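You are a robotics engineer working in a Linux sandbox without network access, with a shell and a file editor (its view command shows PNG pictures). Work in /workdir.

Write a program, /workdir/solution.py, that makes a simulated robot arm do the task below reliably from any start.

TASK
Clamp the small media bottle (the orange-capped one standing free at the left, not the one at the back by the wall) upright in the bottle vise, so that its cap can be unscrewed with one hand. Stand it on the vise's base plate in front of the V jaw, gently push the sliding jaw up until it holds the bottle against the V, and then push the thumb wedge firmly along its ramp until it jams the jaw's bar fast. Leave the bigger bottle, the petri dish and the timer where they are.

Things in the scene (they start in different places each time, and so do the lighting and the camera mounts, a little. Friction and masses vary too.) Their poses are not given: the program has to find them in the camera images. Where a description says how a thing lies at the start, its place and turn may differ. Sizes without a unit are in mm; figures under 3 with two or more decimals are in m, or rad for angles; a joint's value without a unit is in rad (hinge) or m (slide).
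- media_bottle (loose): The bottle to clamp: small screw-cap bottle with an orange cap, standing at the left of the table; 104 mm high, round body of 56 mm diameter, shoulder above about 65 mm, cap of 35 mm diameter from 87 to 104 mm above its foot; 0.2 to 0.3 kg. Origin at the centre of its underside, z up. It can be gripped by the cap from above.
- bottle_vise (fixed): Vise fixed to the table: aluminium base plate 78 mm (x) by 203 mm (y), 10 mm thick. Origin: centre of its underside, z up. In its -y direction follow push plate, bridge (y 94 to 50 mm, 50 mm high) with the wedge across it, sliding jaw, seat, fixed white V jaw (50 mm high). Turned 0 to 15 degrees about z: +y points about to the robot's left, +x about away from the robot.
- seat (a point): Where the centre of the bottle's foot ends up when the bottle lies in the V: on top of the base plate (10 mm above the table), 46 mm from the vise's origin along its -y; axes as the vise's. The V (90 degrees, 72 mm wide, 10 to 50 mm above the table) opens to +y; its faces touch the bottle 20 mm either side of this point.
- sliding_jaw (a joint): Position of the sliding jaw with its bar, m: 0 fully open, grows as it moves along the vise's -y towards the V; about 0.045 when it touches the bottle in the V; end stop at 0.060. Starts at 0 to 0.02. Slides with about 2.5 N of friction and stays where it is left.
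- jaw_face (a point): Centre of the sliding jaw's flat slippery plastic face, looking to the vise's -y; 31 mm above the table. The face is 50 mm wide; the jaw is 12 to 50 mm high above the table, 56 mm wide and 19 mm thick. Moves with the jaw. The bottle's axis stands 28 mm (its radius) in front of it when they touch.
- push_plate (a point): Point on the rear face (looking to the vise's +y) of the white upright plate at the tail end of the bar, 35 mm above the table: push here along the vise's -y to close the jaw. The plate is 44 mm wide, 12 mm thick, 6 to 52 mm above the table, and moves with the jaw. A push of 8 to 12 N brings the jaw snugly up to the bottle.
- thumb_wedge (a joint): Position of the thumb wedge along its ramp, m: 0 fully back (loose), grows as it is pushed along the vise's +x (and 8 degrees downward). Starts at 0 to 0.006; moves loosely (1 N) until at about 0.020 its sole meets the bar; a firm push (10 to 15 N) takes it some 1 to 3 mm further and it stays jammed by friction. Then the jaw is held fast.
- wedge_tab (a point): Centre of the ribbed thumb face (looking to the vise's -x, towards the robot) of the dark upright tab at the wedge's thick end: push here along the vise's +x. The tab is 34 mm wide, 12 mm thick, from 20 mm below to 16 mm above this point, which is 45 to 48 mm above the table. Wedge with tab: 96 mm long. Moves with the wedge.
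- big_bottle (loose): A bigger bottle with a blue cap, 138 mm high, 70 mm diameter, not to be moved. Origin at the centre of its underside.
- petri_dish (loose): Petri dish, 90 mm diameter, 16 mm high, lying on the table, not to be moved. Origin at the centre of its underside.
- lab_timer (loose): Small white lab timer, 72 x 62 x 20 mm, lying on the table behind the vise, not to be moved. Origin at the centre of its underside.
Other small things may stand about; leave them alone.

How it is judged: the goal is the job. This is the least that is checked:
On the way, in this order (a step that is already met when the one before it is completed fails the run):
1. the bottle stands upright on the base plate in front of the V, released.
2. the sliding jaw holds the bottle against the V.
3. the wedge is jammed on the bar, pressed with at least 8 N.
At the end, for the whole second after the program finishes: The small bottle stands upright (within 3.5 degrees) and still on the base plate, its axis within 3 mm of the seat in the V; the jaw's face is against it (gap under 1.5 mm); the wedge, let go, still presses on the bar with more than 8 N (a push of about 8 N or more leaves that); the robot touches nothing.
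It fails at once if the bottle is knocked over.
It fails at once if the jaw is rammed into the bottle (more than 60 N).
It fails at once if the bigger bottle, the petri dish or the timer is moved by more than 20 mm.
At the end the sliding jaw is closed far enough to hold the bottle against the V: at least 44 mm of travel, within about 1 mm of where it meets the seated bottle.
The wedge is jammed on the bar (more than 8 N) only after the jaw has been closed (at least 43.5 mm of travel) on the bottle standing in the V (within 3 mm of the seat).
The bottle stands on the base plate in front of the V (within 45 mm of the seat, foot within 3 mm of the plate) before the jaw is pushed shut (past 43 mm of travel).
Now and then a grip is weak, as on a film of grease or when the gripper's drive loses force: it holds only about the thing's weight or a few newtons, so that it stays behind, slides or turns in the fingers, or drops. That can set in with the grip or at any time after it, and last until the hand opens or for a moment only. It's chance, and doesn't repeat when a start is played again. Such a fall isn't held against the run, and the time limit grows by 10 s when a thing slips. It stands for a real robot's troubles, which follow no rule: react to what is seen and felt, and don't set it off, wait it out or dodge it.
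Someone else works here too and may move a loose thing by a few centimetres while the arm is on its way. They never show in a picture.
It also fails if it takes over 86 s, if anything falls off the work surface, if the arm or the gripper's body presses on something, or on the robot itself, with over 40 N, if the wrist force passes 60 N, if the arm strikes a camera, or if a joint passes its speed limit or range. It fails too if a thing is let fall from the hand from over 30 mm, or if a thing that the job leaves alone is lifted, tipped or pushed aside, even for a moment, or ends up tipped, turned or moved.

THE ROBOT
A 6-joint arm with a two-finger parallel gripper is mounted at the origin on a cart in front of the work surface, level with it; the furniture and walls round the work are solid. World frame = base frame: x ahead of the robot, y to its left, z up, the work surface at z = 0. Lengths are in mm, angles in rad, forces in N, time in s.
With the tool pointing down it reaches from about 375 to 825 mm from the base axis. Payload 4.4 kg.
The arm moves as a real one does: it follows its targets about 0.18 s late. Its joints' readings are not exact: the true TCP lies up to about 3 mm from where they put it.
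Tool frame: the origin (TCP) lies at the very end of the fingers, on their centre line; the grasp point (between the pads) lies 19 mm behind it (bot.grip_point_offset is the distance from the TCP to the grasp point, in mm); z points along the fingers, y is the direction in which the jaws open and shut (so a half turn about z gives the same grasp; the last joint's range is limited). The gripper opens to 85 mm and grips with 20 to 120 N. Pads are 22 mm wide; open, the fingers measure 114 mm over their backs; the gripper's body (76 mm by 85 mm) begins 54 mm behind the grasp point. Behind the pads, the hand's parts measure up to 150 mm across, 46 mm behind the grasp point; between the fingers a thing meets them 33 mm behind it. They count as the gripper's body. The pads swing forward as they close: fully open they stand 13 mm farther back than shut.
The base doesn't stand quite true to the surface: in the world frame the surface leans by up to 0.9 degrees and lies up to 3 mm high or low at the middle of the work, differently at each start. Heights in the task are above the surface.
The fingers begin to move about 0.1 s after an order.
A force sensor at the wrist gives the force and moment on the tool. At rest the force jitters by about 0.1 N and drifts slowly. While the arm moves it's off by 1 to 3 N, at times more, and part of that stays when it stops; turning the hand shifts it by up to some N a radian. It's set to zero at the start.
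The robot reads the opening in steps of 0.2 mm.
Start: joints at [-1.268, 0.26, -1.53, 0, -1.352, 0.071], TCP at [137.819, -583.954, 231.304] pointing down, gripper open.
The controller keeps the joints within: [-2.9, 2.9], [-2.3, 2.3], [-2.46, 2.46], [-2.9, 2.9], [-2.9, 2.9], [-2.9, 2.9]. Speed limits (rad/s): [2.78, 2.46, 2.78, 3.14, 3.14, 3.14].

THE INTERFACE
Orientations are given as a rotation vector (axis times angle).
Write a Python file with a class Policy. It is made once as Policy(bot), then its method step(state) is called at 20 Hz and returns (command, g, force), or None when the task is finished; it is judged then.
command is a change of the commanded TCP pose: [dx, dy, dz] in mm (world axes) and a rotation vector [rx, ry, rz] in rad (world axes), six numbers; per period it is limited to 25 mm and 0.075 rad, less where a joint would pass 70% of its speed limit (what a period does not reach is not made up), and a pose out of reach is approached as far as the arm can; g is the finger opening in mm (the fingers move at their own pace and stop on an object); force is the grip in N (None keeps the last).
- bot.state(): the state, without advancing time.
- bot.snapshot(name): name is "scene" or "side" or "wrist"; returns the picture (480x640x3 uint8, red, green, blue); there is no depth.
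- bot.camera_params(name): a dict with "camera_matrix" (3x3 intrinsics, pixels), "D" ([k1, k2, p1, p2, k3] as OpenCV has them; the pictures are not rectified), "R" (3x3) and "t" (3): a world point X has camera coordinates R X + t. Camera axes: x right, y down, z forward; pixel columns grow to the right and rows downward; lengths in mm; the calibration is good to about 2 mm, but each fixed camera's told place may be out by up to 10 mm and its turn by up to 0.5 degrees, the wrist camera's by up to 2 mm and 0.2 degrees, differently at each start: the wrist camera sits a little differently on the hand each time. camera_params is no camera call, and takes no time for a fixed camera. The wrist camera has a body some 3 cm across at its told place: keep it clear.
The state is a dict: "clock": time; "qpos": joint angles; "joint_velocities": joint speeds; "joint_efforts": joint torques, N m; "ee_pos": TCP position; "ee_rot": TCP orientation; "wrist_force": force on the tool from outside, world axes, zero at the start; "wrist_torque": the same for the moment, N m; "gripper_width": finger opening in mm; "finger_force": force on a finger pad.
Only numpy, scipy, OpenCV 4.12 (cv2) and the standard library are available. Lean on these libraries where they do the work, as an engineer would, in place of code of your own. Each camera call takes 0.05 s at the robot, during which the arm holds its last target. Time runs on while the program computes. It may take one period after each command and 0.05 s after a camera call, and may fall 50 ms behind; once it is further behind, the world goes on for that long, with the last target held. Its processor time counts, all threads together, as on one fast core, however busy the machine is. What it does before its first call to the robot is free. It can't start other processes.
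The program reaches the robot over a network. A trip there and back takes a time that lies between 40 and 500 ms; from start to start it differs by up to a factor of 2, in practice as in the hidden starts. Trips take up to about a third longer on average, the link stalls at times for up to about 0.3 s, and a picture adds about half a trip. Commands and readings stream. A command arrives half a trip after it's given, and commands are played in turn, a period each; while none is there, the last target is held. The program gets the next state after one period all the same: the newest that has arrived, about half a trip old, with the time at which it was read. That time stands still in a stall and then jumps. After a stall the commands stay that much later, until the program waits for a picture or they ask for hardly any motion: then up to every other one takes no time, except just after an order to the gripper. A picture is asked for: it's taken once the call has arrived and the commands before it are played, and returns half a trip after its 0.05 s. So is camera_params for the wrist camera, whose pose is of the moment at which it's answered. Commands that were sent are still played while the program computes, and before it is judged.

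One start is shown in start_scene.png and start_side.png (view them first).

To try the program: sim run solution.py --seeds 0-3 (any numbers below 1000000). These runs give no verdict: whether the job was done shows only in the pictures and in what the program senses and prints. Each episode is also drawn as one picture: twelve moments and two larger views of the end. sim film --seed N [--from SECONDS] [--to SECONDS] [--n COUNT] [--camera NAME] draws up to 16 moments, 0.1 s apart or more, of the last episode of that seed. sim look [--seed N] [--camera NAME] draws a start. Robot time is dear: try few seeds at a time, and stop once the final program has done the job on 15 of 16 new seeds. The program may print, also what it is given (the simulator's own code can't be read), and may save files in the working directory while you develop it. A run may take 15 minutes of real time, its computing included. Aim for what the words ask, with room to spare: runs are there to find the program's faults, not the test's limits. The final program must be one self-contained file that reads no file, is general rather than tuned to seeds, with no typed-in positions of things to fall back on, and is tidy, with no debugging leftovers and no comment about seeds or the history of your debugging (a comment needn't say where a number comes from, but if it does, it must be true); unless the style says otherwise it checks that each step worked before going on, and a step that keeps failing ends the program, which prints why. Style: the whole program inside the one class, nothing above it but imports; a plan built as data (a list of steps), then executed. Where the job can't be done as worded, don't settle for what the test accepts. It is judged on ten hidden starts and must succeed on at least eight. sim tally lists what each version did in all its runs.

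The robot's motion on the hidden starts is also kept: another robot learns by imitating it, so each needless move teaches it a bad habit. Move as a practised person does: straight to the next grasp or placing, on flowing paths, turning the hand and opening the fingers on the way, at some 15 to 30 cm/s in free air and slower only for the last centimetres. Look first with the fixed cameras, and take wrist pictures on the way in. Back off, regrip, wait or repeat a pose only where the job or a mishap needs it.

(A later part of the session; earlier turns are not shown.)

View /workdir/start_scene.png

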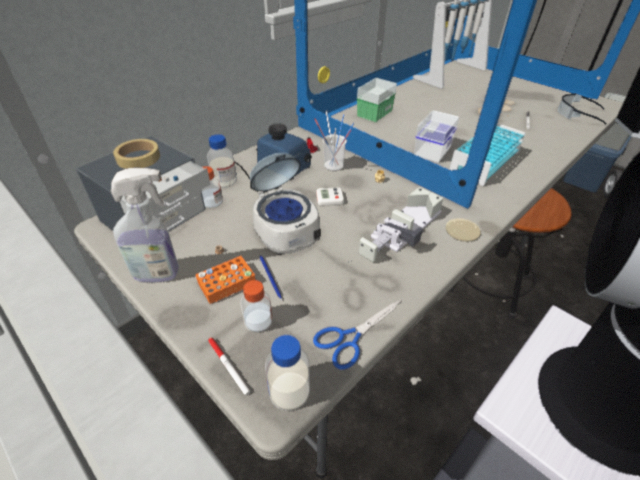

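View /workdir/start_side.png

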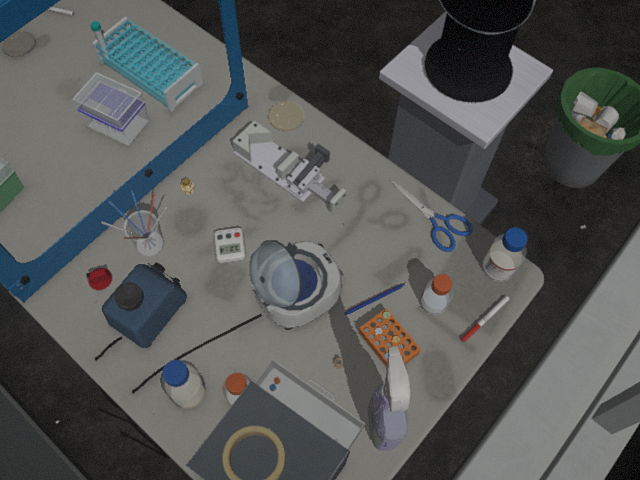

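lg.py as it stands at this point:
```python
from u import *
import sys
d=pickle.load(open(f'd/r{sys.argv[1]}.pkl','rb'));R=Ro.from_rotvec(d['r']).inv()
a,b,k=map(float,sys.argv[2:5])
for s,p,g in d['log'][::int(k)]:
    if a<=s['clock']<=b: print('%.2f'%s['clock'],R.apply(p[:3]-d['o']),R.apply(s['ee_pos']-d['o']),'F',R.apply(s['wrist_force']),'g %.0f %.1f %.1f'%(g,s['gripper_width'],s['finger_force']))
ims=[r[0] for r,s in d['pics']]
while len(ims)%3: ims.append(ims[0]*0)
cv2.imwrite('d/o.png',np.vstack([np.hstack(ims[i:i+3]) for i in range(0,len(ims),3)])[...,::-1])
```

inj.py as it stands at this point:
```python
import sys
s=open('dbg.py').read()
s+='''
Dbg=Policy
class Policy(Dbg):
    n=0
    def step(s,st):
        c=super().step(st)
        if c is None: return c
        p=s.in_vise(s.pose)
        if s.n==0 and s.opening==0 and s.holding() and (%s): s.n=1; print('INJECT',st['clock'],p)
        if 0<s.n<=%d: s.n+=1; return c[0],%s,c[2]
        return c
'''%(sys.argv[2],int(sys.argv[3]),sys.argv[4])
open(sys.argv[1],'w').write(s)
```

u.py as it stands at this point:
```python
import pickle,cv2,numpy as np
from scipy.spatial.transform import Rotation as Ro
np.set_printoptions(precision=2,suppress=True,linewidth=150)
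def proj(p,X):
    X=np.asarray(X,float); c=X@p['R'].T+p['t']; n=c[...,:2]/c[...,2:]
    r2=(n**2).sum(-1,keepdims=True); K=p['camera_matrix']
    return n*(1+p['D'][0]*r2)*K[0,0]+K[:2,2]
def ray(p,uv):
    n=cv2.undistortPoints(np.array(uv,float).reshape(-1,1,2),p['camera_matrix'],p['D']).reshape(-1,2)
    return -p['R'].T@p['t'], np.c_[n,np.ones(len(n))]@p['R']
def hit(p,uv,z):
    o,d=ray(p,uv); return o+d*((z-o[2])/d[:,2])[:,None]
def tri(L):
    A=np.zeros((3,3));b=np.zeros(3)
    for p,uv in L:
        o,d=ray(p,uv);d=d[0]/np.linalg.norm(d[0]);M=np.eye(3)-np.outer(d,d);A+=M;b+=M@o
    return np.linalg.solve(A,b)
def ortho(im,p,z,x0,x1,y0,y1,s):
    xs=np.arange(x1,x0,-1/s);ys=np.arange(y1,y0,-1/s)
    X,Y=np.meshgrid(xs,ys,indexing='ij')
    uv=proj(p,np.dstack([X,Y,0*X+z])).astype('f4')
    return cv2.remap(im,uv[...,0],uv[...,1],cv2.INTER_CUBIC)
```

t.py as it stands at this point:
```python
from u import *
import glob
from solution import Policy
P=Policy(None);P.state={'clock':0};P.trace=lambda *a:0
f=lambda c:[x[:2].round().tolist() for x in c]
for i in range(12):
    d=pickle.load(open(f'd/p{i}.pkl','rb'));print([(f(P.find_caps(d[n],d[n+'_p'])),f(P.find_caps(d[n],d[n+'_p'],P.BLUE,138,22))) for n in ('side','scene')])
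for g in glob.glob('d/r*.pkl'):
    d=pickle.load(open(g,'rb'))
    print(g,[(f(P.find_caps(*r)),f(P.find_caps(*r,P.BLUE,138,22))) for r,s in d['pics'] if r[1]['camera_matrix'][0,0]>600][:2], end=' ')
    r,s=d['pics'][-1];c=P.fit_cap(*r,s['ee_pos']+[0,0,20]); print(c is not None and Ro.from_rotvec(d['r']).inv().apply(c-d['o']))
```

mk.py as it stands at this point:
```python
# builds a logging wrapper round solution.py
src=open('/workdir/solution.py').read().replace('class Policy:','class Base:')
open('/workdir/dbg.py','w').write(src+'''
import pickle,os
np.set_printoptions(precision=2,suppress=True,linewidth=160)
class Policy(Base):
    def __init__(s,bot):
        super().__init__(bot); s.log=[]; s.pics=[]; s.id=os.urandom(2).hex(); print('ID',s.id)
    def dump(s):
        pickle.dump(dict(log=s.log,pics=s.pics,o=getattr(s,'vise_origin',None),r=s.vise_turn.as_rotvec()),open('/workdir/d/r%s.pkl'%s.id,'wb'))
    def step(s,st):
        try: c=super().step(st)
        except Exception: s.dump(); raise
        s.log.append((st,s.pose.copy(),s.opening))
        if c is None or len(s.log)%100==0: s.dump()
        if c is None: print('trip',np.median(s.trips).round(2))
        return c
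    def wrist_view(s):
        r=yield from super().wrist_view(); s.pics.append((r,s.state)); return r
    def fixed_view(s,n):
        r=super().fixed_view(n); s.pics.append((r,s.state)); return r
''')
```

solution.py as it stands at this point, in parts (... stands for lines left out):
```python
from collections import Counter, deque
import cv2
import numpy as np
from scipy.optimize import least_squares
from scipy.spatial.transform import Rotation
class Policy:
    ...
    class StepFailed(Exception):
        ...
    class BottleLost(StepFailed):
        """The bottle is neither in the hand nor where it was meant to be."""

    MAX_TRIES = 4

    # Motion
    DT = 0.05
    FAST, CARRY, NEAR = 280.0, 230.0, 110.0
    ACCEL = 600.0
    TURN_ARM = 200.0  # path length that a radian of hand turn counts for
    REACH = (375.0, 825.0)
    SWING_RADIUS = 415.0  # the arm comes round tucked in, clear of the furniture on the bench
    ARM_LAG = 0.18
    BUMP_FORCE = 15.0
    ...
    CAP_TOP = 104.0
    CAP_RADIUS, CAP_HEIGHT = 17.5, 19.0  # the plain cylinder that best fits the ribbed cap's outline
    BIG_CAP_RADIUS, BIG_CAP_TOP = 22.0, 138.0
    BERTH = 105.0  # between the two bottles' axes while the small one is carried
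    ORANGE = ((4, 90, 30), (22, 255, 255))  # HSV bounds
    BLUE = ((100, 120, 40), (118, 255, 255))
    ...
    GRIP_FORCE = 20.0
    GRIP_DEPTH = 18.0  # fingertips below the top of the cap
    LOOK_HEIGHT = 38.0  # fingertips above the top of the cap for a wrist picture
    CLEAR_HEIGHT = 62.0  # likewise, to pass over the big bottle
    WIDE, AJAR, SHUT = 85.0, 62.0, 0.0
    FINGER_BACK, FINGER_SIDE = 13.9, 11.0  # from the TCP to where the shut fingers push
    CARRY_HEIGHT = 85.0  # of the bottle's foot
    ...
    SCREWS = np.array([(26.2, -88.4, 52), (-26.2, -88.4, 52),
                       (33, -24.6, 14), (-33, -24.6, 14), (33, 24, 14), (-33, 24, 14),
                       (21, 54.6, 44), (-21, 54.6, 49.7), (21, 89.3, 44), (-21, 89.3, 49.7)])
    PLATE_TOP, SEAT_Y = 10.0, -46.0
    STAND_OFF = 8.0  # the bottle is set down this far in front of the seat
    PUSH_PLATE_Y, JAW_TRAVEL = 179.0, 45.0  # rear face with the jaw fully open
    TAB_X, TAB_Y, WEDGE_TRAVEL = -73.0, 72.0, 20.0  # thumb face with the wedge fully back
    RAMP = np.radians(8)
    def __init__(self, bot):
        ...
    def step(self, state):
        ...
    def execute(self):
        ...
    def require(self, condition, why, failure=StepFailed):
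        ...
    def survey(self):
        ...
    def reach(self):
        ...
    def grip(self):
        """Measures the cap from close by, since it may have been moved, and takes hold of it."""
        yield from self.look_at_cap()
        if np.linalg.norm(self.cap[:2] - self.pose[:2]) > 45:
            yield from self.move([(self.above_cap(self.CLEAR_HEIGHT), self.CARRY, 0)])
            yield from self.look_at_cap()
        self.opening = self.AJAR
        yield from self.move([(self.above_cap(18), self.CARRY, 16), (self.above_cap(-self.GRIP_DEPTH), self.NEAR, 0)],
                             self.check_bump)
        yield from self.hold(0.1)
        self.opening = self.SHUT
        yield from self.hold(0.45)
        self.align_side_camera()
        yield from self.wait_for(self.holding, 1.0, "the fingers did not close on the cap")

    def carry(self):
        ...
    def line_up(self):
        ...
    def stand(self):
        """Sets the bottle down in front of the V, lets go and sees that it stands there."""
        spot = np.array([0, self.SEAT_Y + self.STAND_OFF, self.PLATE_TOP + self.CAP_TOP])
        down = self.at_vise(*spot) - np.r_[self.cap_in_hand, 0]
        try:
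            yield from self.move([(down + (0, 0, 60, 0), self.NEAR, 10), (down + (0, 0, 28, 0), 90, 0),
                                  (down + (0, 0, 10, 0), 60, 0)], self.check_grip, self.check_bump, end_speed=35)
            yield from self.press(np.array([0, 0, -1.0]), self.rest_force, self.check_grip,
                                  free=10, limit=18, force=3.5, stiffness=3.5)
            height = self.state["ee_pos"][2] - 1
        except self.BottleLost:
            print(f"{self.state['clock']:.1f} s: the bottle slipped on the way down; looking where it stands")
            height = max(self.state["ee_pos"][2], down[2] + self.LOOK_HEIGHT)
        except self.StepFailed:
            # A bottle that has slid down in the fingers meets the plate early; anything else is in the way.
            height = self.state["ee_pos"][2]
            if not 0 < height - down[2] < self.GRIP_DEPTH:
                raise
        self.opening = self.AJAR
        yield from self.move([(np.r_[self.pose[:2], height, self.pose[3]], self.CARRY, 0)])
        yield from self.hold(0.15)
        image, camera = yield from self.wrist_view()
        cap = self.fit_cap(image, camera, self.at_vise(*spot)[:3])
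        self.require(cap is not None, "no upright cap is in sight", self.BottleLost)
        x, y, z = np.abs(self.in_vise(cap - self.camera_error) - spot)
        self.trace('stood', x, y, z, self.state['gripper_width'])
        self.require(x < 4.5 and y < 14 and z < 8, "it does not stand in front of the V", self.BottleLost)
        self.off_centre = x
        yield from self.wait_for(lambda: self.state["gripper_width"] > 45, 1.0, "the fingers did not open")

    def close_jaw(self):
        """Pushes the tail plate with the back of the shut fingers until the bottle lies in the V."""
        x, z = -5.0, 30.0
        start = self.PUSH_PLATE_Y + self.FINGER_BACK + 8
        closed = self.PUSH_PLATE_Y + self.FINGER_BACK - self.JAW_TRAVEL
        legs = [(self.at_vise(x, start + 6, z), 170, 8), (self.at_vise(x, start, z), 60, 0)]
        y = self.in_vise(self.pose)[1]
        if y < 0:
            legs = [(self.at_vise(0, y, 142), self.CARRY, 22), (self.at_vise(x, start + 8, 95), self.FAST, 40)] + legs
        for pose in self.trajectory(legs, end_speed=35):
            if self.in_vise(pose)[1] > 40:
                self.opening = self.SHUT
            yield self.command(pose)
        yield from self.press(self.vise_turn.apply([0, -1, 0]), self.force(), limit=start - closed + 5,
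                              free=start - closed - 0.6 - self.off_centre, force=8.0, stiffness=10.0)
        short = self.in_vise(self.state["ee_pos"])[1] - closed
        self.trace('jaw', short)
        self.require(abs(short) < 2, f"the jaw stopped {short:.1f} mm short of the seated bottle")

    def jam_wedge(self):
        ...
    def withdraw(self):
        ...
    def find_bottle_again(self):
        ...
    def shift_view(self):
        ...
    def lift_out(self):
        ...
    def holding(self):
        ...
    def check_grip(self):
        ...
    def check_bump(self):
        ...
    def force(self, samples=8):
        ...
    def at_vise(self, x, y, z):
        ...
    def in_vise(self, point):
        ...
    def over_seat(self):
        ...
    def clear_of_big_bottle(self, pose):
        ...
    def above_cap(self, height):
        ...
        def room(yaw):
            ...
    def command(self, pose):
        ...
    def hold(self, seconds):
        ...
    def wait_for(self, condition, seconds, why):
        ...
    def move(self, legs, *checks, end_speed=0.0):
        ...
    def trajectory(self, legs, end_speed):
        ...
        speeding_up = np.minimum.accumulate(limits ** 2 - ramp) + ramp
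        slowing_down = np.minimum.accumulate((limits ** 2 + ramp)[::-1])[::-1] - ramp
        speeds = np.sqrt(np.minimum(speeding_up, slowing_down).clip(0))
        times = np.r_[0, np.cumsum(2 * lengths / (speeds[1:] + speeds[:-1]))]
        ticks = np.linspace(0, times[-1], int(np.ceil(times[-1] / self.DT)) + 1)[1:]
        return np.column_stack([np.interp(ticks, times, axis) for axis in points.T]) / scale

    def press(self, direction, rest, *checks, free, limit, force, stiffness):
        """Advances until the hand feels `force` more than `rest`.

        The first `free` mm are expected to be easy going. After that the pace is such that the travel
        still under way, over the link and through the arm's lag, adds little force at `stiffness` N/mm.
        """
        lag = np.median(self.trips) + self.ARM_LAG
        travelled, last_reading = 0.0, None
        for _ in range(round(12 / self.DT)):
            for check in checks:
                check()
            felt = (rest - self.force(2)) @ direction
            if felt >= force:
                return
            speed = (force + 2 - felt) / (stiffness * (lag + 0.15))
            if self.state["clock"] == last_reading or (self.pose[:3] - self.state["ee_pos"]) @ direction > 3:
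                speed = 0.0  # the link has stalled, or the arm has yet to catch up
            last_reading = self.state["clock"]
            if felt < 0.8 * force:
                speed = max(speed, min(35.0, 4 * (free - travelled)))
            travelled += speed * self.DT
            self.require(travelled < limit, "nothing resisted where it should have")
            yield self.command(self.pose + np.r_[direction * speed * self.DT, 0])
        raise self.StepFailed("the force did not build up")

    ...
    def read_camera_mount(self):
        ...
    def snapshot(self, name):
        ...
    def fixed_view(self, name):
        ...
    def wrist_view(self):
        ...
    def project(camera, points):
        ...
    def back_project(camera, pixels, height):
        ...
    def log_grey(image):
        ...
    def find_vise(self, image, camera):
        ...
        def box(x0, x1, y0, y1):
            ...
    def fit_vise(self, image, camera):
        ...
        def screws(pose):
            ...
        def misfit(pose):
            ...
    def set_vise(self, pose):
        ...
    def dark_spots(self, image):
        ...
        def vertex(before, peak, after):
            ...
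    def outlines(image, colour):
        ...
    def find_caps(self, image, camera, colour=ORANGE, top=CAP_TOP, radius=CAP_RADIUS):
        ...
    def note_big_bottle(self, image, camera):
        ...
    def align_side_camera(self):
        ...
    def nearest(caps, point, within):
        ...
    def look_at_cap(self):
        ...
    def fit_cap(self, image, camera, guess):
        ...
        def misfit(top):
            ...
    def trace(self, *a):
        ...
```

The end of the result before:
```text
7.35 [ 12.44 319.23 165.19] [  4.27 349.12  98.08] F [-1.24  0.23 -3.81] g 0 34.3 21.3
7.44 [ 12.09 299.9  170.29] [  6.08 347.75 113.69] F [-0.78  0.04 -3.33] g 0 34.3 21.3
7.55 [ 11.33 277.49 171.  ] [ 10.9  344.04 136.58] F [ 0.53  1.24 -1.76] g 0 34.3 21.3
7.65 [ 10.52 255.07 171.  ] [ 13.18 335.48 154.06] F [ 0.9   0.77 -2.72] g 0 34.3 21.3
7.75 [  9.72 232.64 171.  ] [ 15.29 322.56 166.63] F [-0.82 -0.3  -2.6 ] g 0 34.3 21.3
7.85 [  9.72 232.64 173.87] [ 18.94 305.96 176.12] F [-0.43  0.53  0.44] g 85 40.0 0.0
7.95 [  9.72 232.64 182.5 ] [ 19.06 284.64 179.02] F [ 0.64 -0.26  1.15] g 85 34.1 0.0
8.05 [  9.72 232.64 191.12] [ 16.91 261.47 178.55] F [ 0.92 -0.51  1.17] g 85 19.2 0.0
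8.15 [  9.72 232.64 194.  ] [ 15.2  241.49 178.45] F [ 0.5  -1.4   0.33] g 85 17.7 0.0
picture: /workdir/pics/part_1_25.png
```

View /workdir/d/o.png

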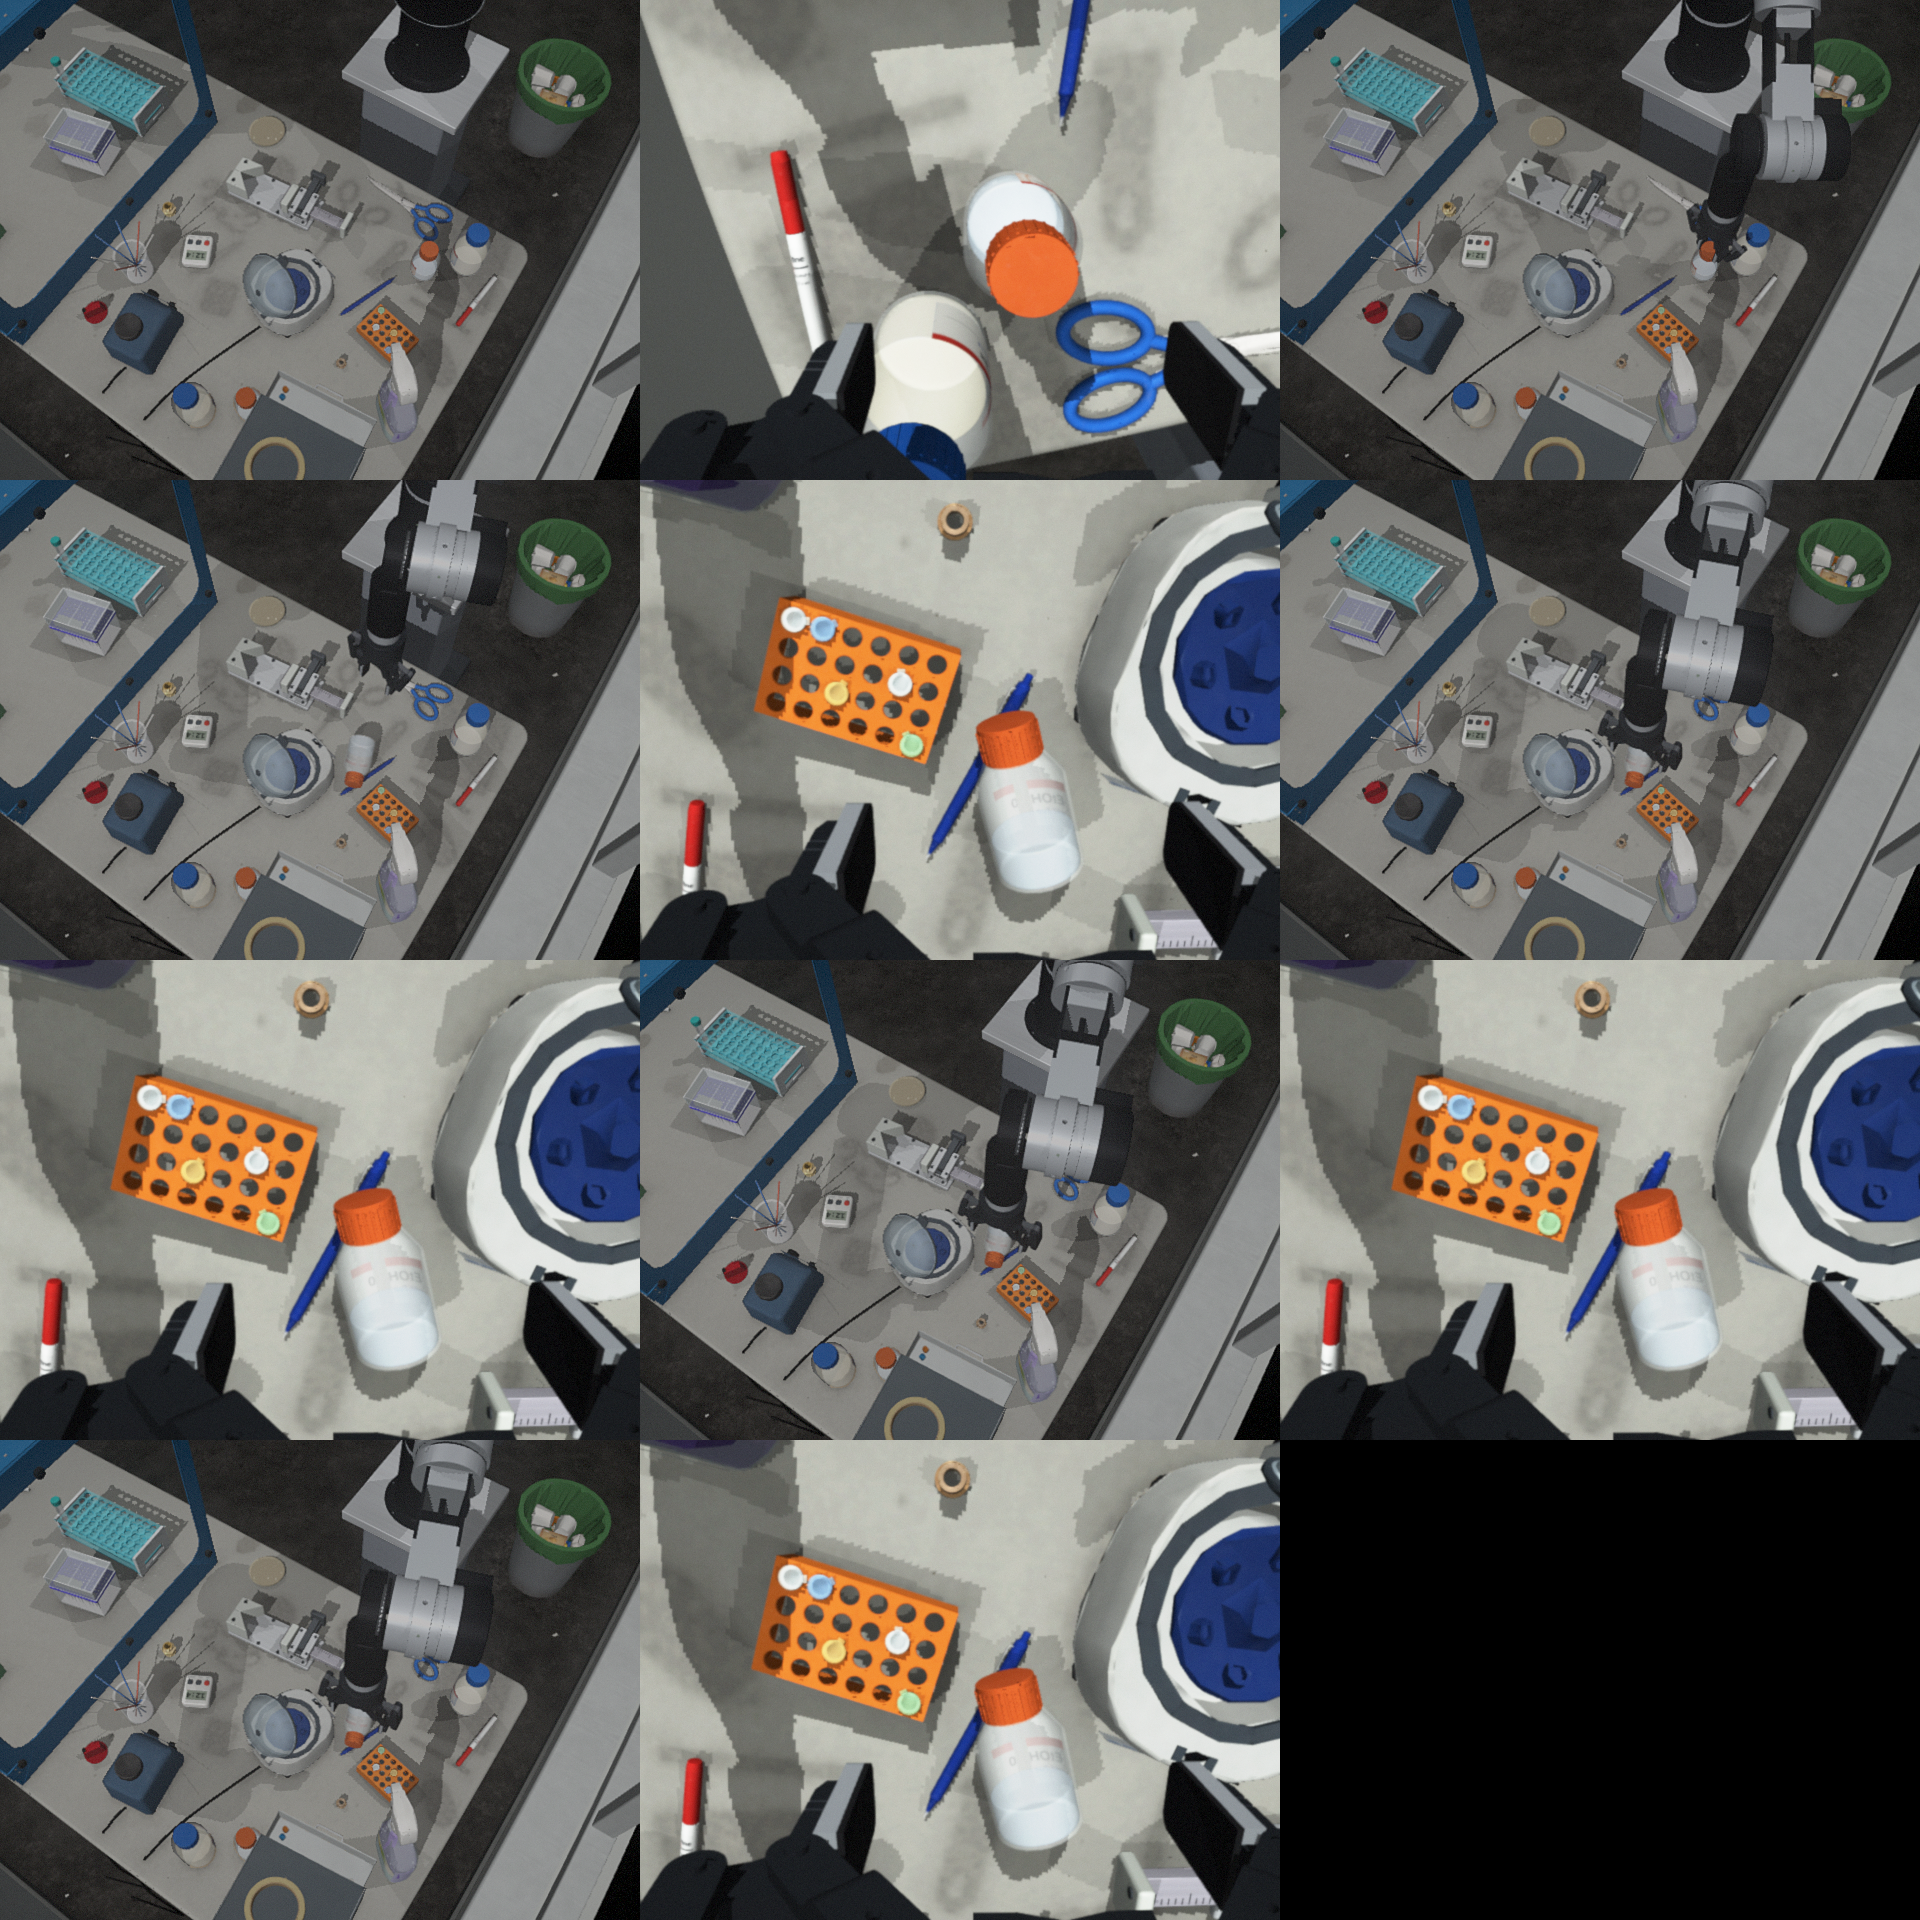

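```bash
cd /workdir; python3 lg.py 1c97 6.6 7.6 2; python3 - <<'E'
s=open('solution.py').read()
def R(a,b):
    global s
    assert s.count(a)==1,a
    s=s.replace(a,b)
def B(a,b,new):
    global s
    i,j=s.index(a),s.index(b);s=s[:i]+new+s[j:]
B('''        try:
            yield from self.move([(down''','''        yield from self.hold(0.15)
        image, camera = yield from self.wrist_view()
        cap = self.fit_cap(image, camera, self.at''','''        try:
            # The last stretch is slow enough to stop on a bottle that has slid down in the fingers, or out of them.
            yield from self.move([(down + (0, 0, 60, 0), self.NEAR, 10), (down + (0, 0, 30, 0), 90, 0),
                                  (down + (0, 0, 19, 0), 50, 0)], self.check_grip, self.check_bump, end_speed=15)
            yield from self.press(np.array([0, 0, -1.0]), self.rest_force, self.check_grip,
                                  free=19, pace=15, limit=27, force=4.5, stiffness=4.0)
            height = self.state["ee_pos"][2] - 1
        except self.BottleLost:
            print(f"{self.state['clock']:.1f} s: the bottle slipped on the way down; looking where it stands")
            self.opening = self.AJAR
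            yield self.command(self.pose + (0, 0, 15, 0))
            height = max(self.state["ee_pos"][2], down[2] + self.LOOK_HEIGHT)
        self.opening = self.AJAR
        yield from self.move([(np.r_[self.pose[:2], height, self.pose[3]], self.CARRY, 0)])
''')
R('*checks, free, limit, force, stiffness)','*checks, free, limit, force, stiffness, pace=PUSH)')
R('min(35.0, 4 *','min(pace, 4 *')
R('FAST, CARRY, NEAR = 280.0, 230.0, 110.0','FAST, CARRY, NEAR, PUSH = 280.0, 230.0, 110.0, 35.0')
s=s.replace('end_speed=35','end_speed=self.PUSH')
R('''The first `free` mm are expected to be easy going. After that the pace is such that the travel
        still under way, over the link and through the arm's lag, adds little force at `stiffness` N/mm.''',
'''The first `free` mm are expected to be easy going, and are taken at `pace`. After that the speed is
        such that the travel still under way, over the link and through the arm's lag, adds little force at
        `stiffness` N/mm. Fails if nothing resists within `limit` mm.''')
R('''        yield from self.wait_for(self.holding, 1.0, "the fingers did not close on the cap")''',
'''        yield from self.wait_for(lambda: self.holding() and self.state["finger_force"] > self.GRIP_FORCE / 2,
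                                 1.0, "the fingers did not close firmly on the cap")''')
open('solution.py','w').write(s)
E
python3 mk.py; python3 inj.py i2.py "p[1]<0 and p[2]<120" 2 36;python3 inj.py i3.py "p[1]<0 and p[2]<150" 2 36; python3 inj.py i4.py "p[1]<0 and p[2]<105" 2 36
for i in 2 3 4; do sim run i$i.py --seeds 2$i | grep -v -E "capfit|score|coarse|screws"; done
```

```text
6.91 [ -1.08 472.16  92.24] [ -1.43 471.69  89.06] F [ 0.66 -1.67 -2.24] g 0 34.3 20.1
7.01 [ -1.06 472.19 101.19] [ -1.16 471.86  89.75] F [-0.03 -1.53 -2.09] g 0 34.3 20.1
7.11 [ -1.04 472.2  116.11] [ -1.03 471.9   90.  ] F [ 0.22 -1.6  -1.93] g 0 34.3 20.1
7.20 [ -0.98 469.51 135.95] [ -0.99 471.96  90.18] F [ 0.36 -1.75 -2.11] g 0 34.3 20.1
7.31 [ -0.87 462.28 151.95] [ -0.92 471.97  92.33] F [ 1.02 -0.93 -3.  ] g 0 34.3 20.1
7.41 [ -0.73 450.94 163.18] [ -5.42 469.43  98.83] F [-0.42 -1.77 -3.4 ] g 0 33.9 20.1
7.50 [ -0.64 443.52 168.11] [ -6.01 468.57 112.62] F [-0.3  -1.65 -0.88] g 85 28.2 0.0
seed 22: stopped at 11.40 s: the force at the wrist passed 60 N (11.4 s, 0.05 s of it while the program computed)
  peaks (forces smoothed over 0.04 s; joint_speed as a share of its limit): {'wrist_N': 62.41, 'joint_speed': 0.24}
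  printed:
    ID 632c
    5.2 cap [483.22 308.89  99.83] [ 7.23 -3.09 -4.17]
    10.1 held [ 1.93  0.29 20.5 ] [ 0.15 -0.93 -0.  ]
    INJECT 10.8167 [ -1.98 -37.98 118.8 ]
    11.2 s: the bottle slipped on the way down; looking where it stands
seed 22 drawn, picture: /workdir/pics/film_35_22.png
1 run
seed 23: ran (44.19 s, 0.11 s of it while the program computed)
  peaks (forces smoothed over 0.04 s; joint_speed as a share of its limit): {'wrist_N': 20.34, 'joint_speed': 0.24}; upsets: ['media_bottle was moved 27 mm at 4.1 s']
  printed:
    ID a8a3
    5.5 cap [545.43 337.87 104.47] [23.25 20.63  0.47]
    8.2 s: could not carry the bottle: the cap slipped out of the fingers
    10.1 cap [535.02 331.87 105.74] [0.17 0.2  1.74]
    12.6 s: could not carry the bottle: the cap slipped out of the fingers
    14.7 cap [533.85 327.14 105.89] [ 0.12 -2.08  1.89]
    20.4 held [ 1.49  0.07 19.25] [ 0.04 -0.81 -0.  ]
    INJECT 20.6417 [ -1.35 -38.09 147.58]
    21.1 s: the bottle slipped on the way down; looking where it stands
    22.3 stood 13.49 15.99 2.01 62.0
    22.3 s: could not stand the bottle: it does not stand in front of the V
    24.5 cap [ 526.78 -167.42  119.79] [ 3.77  9.83 15.79]
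    27.7 held [ 0.57 -0.   19.35] [ 0.02 -0.86 -0.  ]
    31.1 stood 0.63 0.07 2.33 62.0
    37.6 jaw 0.14
    41.9 wedge 2.03
    The bottle is clamped.
    trip 0.24
seed 23 drawn, picture: /workdir/pics/film_36_23.png
1 run
seed 24: ran (24.57 s, 0.1 s of it while the program computed)
  peaks (forces smoothed over 0.04 s; joint_speed as a share of its limit): {'wrist_N': 35.85, 'joint_speed': 0.24}; upsets: ['media_bottle was moved 35 mm at 4.0 s']
  printed:
    ID 35e8
    5.2 cap [473.38 304.16 105.72] [-16.79 -22.46   1.72]
    10.4 held [ 1.25  0.06 20.19] [-0.05  0.94  0.  ]
    INJECT 11.8583 [ -1.27 -37.93 104.56]
    13.2 stood 0.39 0.39 0.15 62.0
    18.6 jaw -0.2
    22.3 wedge 0.78
    The bottle is clamped.
    trip 0.17
seed 24 drawn, picture: /workdir/pics/film_37_24.png
1 run
```

```bash
cd /workdir; python3 lg.py a8a3 7.3 8.3 2;python3 lg.py a8a3 11.8 12.7 2; python3 lg.py 35e8 11.3 13 2; sed -i 's/len(s.log)%100==0/len(s.log)%DUMP==0/; s/^import pickle,os/import pickle,os\nDUMP=100/' mk.py; sim film --seed 22 --from 10.8 --to 11.4 --n 6 --camera wrist
```

```text
7.50 [ 15.   482.32  88.85] [ 15.83 482.55  84.42] F [-3.97  3.45  7.52] g 0 34.1 21.5
7.61 [ 15.   482.32 100.53] [ 15.87 482.53  84.44] F [-3.97  3.69  7.62] g 0 34.1 21.5
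7.68 [ 15.01 482.08 118.05] [ 15.89 482.52  84.44] F [-3.94  3.55  7.56] g 0 34.1 21.5
7.80 [ 14.98 479.82 139.49] [ 15.85 482.55  84.43] F [-3.89  3.46  7.71] g 0 34.1 21.5
7.90 [ 14.92 474.75 155.6 ] [ 15.86 482.54  84.45] F [-3.97  3.24  5.89] g 0 34.1 21.3
8.00 [ 14.83 467.51 164.28] [ 12.3  480.11  86.6 ] F [-2.95  2.85 -3.71] g 0 34.1 20.6
8.11 [ 14.7  458.43 166.79] [  9.08 477.91  98.93] F [-3.74  2.37 -3.79] g 0 33.8 20.0
8.20 [ 14.71 458.43 169.66] [ 11.17 479.29 119.9 ] F [-2.74  4.21 -0.3 ] g 85 21.7 0.0
11.94 [  4.48 476.53  86.48] [  4.33 476.1   82.86] F [-3.28  2.79 -1.08] g 0 34.4 13.9
12.05 [  4.48 476.52  95.28] [  4.5  476.25  83.39] F [-3.51  2.87 -1.34] g 0 34.4 13.3
12.14 [  4.49 476.5  109.94] [  4.73 476.39  84.06] F [-3.63  2.96 -1.03] g 0 34.4 12.9
12.25 [  4.6  475.68 130.36] [  4.63 476.34  84.37] F [-3.48  3.56  0.79] g 0 34.4 12.8
12.35 [  4.97 472.93 149.32] [  4.72 476.39  84.96] F [-3.41  2.69 -1.52] g 0 34.4 12.4
12.45 [  5.61 468.1  161.63] [  3.52 475.58  87.95] F [-2.83  2.64 -0.67] g 0 34.4 10.8
12.55 [  6.44 461.86 166.53] [ -0.09 473.07  95.8 ] F [-2.87  2.07 -2.12] g 0 33.9 11.7
12.64 [  6.44 461.86 169.44] [  0.04 473.12 111.44] F [-3.66  1.06 -0.68] g 85 22.8 0.0
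11.31 [ -1.25 -37.9  112.81] [ -2.3  -37.69 136.06] F [-0.21 -1.96 -3.14] g 0 34.3 20.9
11.40 [ -1.26 -37.9  111.31] [ -2.07 -37.82 127.96] F [ 0.04 -1.12 -2.6 ] g 0 34.3 20.9
11.49 [ -1.26 -37.91 109.81] [ -1.81 -37.93 121.97] F [-0.34 -0.98 -1.93] g 0 34.3 20.9
11.61 [ -1.26 -37.91 108.31] [ -1.42 -38.13 116.81] F [-0.18 -1.33 -2.51] g 0 34.3 20.9
11.71 [ -1.27 -37.92 106.81] [ -1.35 -38.15 113.96] F [ 0.59 -1.21 -2.19] g 0 34.3 20.9
11.81 [ -1.27 -37.92 105.31] [ -1.18 -38.25 112.31] F [ 0.75 -2.08 -2.51] g 0 34.3 20.9
11.90 [ -1.27 -37.93 103.81] [ -0.89 -38.41 111.2 ] F [ 1.08 -1.51 -2.06] g 0 34.3 20.9
12.01 [ -1.28 -37.93 102.31] [ -0.83 -38.41 109.58] F [ 0.68 -1.43 -1.96] g 0 34.3 20.9
12.10 [ -1.28 -37.94 100.81] [ -0.96 -38.35 107.94] F [ 0.55 -1.46 -2.6 ] g 0 34.3 20.9
12.20 [ -1.28 -37.94  99.31] [ -1.17 -38.33 106.15] F [ 0.24 -1.69 -0.25] g 0 36.0 2.0
12.31 [ -1.28 -37.93 101.84] [ -1.01 -38.38 105.01] F [-2.77  2.76 35.53] g 62 34.1 19.3
12.40 [ -1.27 -37.93 104.37] [ -0.58 -38.57 104.69] F [-6.02  3.64 33.57] g 62 34.1 19.4
12.51 [ -1.27 -37.93 104.37] [  0.14 -38.88 104.01] F [-3.28  3.75 32.14] g 62 34.1 20.5
12.60 [ -1.27 -37.93 104.37] [  0.15 -38.87 102.67] F [ 0.19 -1.36 -0.29] g 62 42.3 0.0
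12.70 [ -1.27 -37.93 104.37] [ -0.7  -38.53 101.8 ] F [ 0.43 -1.41  0.05] g 62 57.2 0.0
12.81 [ -1.27 -37.93 104.37] [ -0.67 -38.53 101.82] F [ 0.45 -1.55 -0.07] g 62 62.0 0.0
picture: /workdir/pics/part_2_22.png
```

```bash
cd /workdir; python3 - <<'E'
s=open('solution.py').read()
def R(a,b):
    global s
    assert s.count(a)==1,a
    s=s.replace(a,b)
R('''(down + (0, 0, 30, 0), 90, 0),
                                  (down + (0, 0, 19, 0), 50, 0)], self.check_grip, self.check_bump, end_speed=15)''',
'''(down + (0, 0, slow + 16, 0), 75, 0),
                                  (down + (0, 0, slow + 6, 0), 45, 0), (down + (0, 0, slow, 0), 27, 0)],
                                 self.check_grip, self.check_bump, end_speed=16)''')
R('free=19, pace=15, limit=27','free=slow, pace=16, limit=slow + 8')
R('''        try:
            # The last stretch is slow enough to stop on a bottle that has slid down in the fingers, or out of them.
''','''        # The last stretch is slow enough to stop on a bottle that has slid down in the fingers, or out of them.
        slow = self.cap_in_hand[2] + 6
        try:
''')
R('> self.GRIP_FORCE / 2','> 0.8 * self.GRIP_FORCE')
open('solution.py','w').write(s)
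E
python3 mk.py; python3 inj.py i2.py "p[1]<0 and p[2]<120" 2 36;python3 inj.py i3.py "p[1]<0 and p[2]<130" 2 36
sim run i2.py --seeds 22 | grep -v -E "capfit|score|coarse|screws";sim run i3.py --seeds 26 | grep -v -E "capfit|score|coarse|screws"
```

```text
seed 22: ran (24.97 s, 0.06 s of it while the program computed)
  peaks (forces smoothed over 0.04 s; joint_speed as a share of its limit): {'wrist_N': 19.91, 'joint_speed': 0.24}
  printed:
    ID 8414
    5.2 cap [483.22 308.89  99.83] [ 7.23 -3.09 -4.17]
    10.1 held [ 1.93  0.29 20.5 ] [ 0.15 -0.93 -0.  ]
    INJECT 11.075 [ -1.98 -37.98 119.99]
    11.5 s: the bottle slipped on the way down; looking where it stands
    12.3 stood 3.42 10.63 0.1 62.0
    19.1 jaw 0.56
    22.7 wedge 2.47
    The bottle is clamped.
    trip 0.13
seed 22 drawn, picture: /workdir/pics/film_38_22.png
1 run
seed 26: ran (35.53 s, 0.06 s of it while the program computed)
  peaks (forces smoothed over 0.04 s; joint_speed as a share of its limit): {'wrist_N': 28.37, 'joint_speed': 0.24}
  printed:
    ID af6e
    5.3 cap [480.34 290.41  99.56] [-10.9   -0.82  -4.44]
    10.7 held [ 1.62  0.24 17.88] [ 0.05 -0.29 -0.  ]
    INJECT 11.2583 [ -1.72 -37.96 129.  ]
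    11.8 s: the bottle slipped on the way down; looking where it stands
    12.6 stood 13.41 14.55 0.96 62.0
    12.6 s: could not stand the bottle: it does not stand in front of the V
    14.8 cap [ 605.84 -149.86  111.58] [5.98 0.04 7.58]
    18.0 held [ 1.47  0.26 20.75] [ 0.06 -0.32  0.  ]
    21.8 stood 0.21 0.05 3.05 62.0
    28.3 jaw -1.02
    33.2 wedge 6.07
    The bottle is clamped.
    trip 0.22
seed 26 drawn, picture: /workdir/pics/film_39_26.png
1 run
```

```bash
cd /workdir; cat > t.py <<'E'
from u import *
from solution import Policy
P=Policy(None);P.state={'clock':0}
o=[]
for k in ('fa45','af6e'):
  d=pickle.load(open(f'd/r{k}.pkl','rb'))
  for r,s in d['pics']:
    if r[1]['camera_matrix'][0,0]<600 and s['ee_pos'][1]<0:
        print(k,s['clock'],s['ee_pos'],np.abs(s['joint_velocities']).max().round(3))
        P.set_vise(np.r_[d['o'],d['r']]);P.fit_vise(*r);im=r[0].copy()
        for u in P.project(r[1],P.vise_turn.apply(P.SCREWS)+P.vise_origin): cv2.circle(im,tuple(u.round().astype(int)),9,(0,255,0))
        o.append(im)
o+=[o[0]*0]*2
cv2.imwrite('d/o.png',np.vstack([np.hstack(o[i:i+3]) for i in (0,3,6)])[...,::-1])
E
python3 t.py; python3 lg.py af6e 17 18.2 2 ; python3 t.py >/dev/null
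```

View /workdir/d/o.png

```text
fa45 10.4 [ 605.31 -163.87  170.44] 0.002
0.0 screws [1 1 1 0 1 0 1 1 1 1] 0.48 [ 588.45 -129.32   -1.35] [-0.27  0.58 10.14]
fa45 13.6417 [ 594.6  -166.49   91.22] 0.001
0.0 screws [1 0 1 0 1 0 1 1 1 1] 0.56 [ 589.31 -129.75   -0.56] [-0.04  0.1   9.81]
af6e 10.6583 [ 593.82 -164.65  170.3 ] 0.003
0.0 screws [1 1 1 0 1 0 1 1 1 1] 0.42 [ 588.59 -129.3    -1.33] [-0.03  0.3  10.  ]
af6e 12.6417 [ 594.26 -166.89  133.42] 0.005
0.0 screws [1 1 0 0 1 0 1 1 1 1] 0.49 [ 589.78 -129.68    0.64] [-0.01  0.13  9.83]
af6e 14.7917 [ 599.03 -150.06  164.59] 0.005
0.0 screws [1 1 0 0 1 0 1 1 1 1] 0.36 [ 589.44 -129.6    -1.16] [-0.11  0.16  9.85]
af6e 17.9583 [ 599.36 -161.21  170.22] 0.019
0.0 screws [1 1 1 0 1 0 1 1 1 1] 0.5 [ 585.19 -129.12   -3.63] [-0.1   0.77 10.11]
af6e 21.7917 [ 592.27 -166.61   91.79] 0.002
0.0 screws [1 0 1 0 1 0 1 1 1 1] 0.55 [ 589.32 -129.77   -0.52] [-0.04  0.13  9.82]
17.02 [ 12.96 -26.19 169.88] [ 14.78 -24.62 101.32] F [ 1.27  0.23 -3.07] g 0 34.3 20.4
17.10 [  9.54 -29.78 173.35] [ 10.67 -23.19 107.41] F [ 0.12  1.36 -4.48] g 0 34.3 20.4
17.21 [  5.76 -33.81 173.35] [ 10.41 -23.23 125.23] F [-0.81  1.63 -3.04] g 0 34.3 20.4
17.31 [  5.21 -34.39 173.34] [ 14.   -24.62 147.58] F [ 0.9  -1.04 -3.73] g 0 34.3 20.4
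17.42 [  5.21 -34.39 173.34] [ 16.18 -25.6  166.97] F [ 0.53  0.22 -1.21] g 0 34.3 20.4
17.50 [  5.21 -34.39 173.34] [ 15.76 -25.81 174.45] F [ 0.5   0.63 -2.11] g 0 34.3 20.4
18.07 [  4.25 -34.88 170.68] [  5.46 -34.51 173.41] F [ 0.08  0.53 -3.28] g 0 34.3 20.4
18.16 [  1.41 -36.33 162.76] [  5.46 -34.49 173.39] F [ 0.43  0.51 -3.19] g 0 34.3 20.4
```

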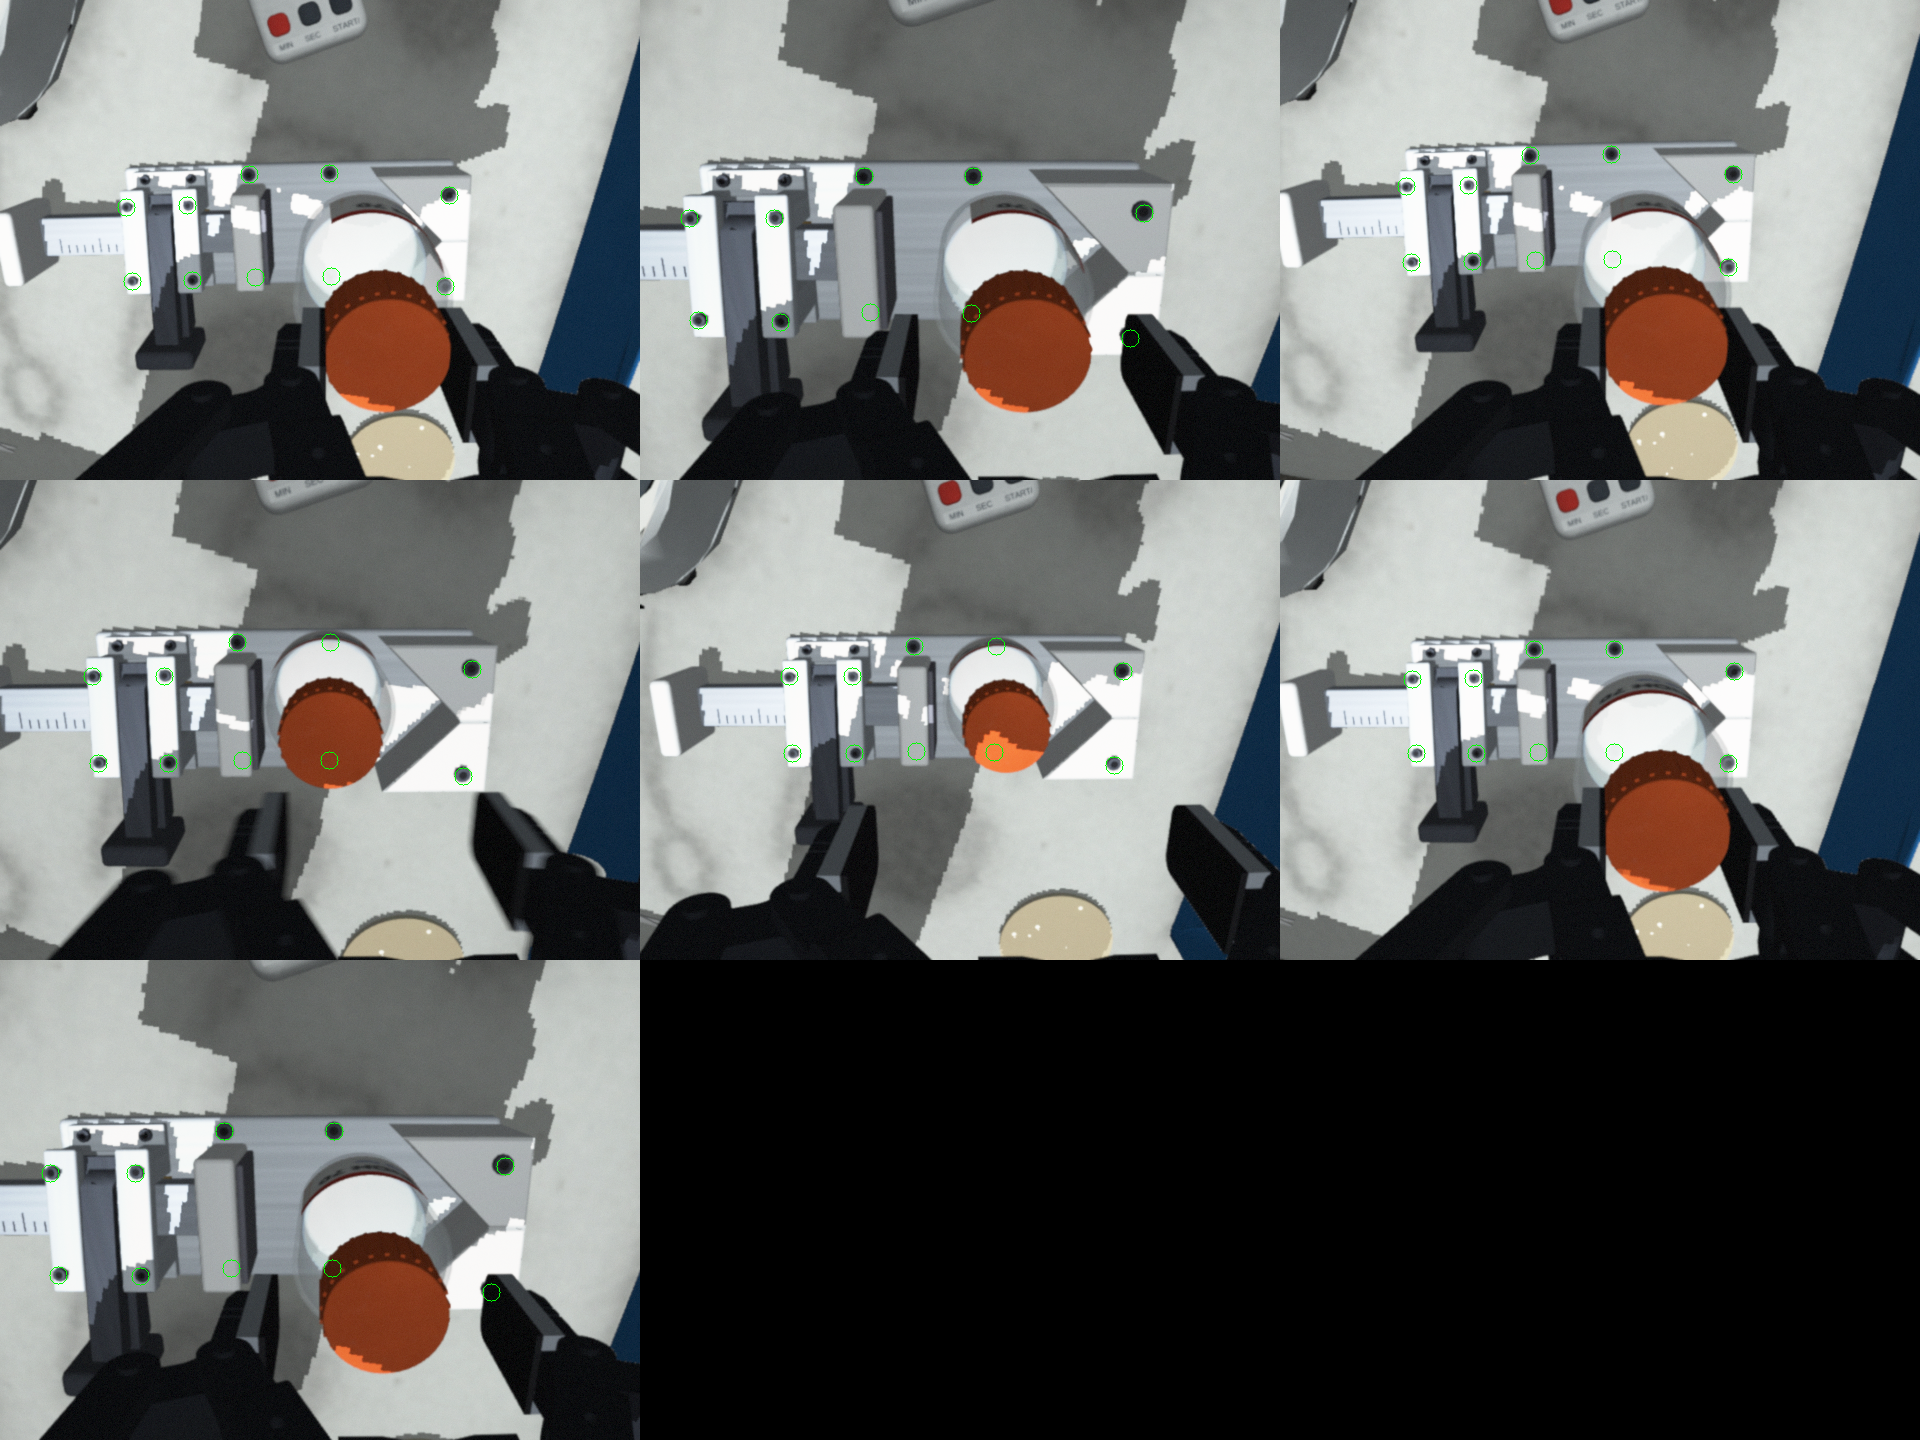

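```bash
cd /workdir; cat > t.py <<'E'
from u import *
import glob
from solution import Policy
P=Policy(None);P.state={'clock':0};P.trace=lambda *a:0
A=[]
for g in glob.glob('d/r*.pkl'):
    d=pickle.load(open(g,'rb'))
    if '7b69' in g or d['log'][-1][0]['clock']<20: continue
    r,s=d['pics'][-1];P.set_vise(np.r_[d['o'],d['r']])
    E=np.array([x[0]['ee_pos'] for x in d['log']]);Q=np.array([P.in_vise(e) for e in E]);j=np.where((abs(Q[:,0]+5)<4)&(Q[:,2]<35),Q[:,1],999).argmin()
    a=Q[j,1];o=P.vise_origin.copy();P.fit_vise(*r);c=P.fit_cap(*r,s['ee_pos']+[0,0,20])
    err=P.in_vise(c)[1]-P.in_vise(s['ee_pos'])[1]
    b=P.in_vise(E[j])[1];A.append((a,b,b+err));print(g,np.array(A[-1]),P.vise_origin-o,P.in_vise(c))
A=np.array(A);print(np.median(A,0),np.median(abs(A-np.median(A,0)),0))
E
python3 t.py
```

```text
d/ra994.pkl [147.83 148.33 148.5 ] [ 0.62 -0.5   0.82] [  0.41 -37.86 113.81]
d/r1c97.pkl [147.65 146.93 147.73] [ 0.44  1.07 -0.08] [  1.06 -37.61 114.4 ]
d/r0fb0.pkl [147.78 147.1  147.65] [0.65 0.77 1.06] [  0.13 -38.65 113.99]
d/ra0c9.pkl [147.7  148.02 147.85] [-0.41  0.49 -2.35] [  0.37 -36.43 117.82]
d/r9458.pkl [148.09 148.23 147.85] [-0.43  0.85 -3.26] [  0.71 -36.66 118.95]
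d/r6531.pkl [148.23 149.54 149.28] [ 0.59 -1.38  0.98] [  0.31 -37.75 113.75]
d/rfa45.pkl [147.82 148.74 148.75] [ 0.9  -0.66  0.78] [  0.79 -37.17 113.86]
d/rd86d.pkl [147.97 148.99 148.91] [ 0.71 -1.05  0.89] [ -0.37 -37.65 115.74]
d/raf6e.pkl [146.76 148.48 148.77] [ 4.18 -0.97  3.11] [ -2.22 -36.58 113.95]
d/r0b68.pkl [148.86 150.13 149.24] [-0.38 -1.44  0.1 ] [  1.1  -38.31 113.91]
d/r8414.pkl [148.35 149.3  159.37] [ 0.13 -0.89  0.27] [  3.76 -27.21 113.86]
d/r1f7b.pkl [148.45 150.2  148.28] [ 1.11 -1.54  1.27] [ -0.54 -38.49 113.28]
d/r14c7.pkl [148.17 148.66 148.48] [ 0.89 -0.18  1.34] [  0.15 -37.47 113.93]
d/r35e8.pkl [147.57 146.65 146.93] [-0.21  1.05  0.65] [  0.85 -37.83 113.73]
d/r6d69.pkl [147.98 148.87 148.52] [ 0.53 -1.01  0.28] [  1.51 -38.12 112.72]
d/r5a44.pkl [147.82 149.1  148.66] [ 0.76 -1.29  0.9 ] [  0.82 -37.7  113.25]
d/r4648.pkl [147.67 149.13 149.1 ] [ 1.   -1.31  0.81] [  0.1  -36.74 114.57]
d/rf0af.pkl [147.79 147.89 146.7 ] [ 0.39 -0.16  1.63] [ -0.6  -39.29 113.88]
d/ra8a3.pkl [147.95 148.93 148.27] [ 0.57 -1.06  0.61] [  0.48 -38.15 115.63]
d/rd860.pkl [148.55 148.91 148.93] [-0.53  0.05 -1.27] [ -2.52 -37.12 116.61]
d/re651.pkl [147.51 147.47 147.7 ] [1.04 0.16 1.73] [ -0.25 -38.52 115.  ]
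[147.83 148.74 148.5 ] [0.18 0.51 0.6 ]
```

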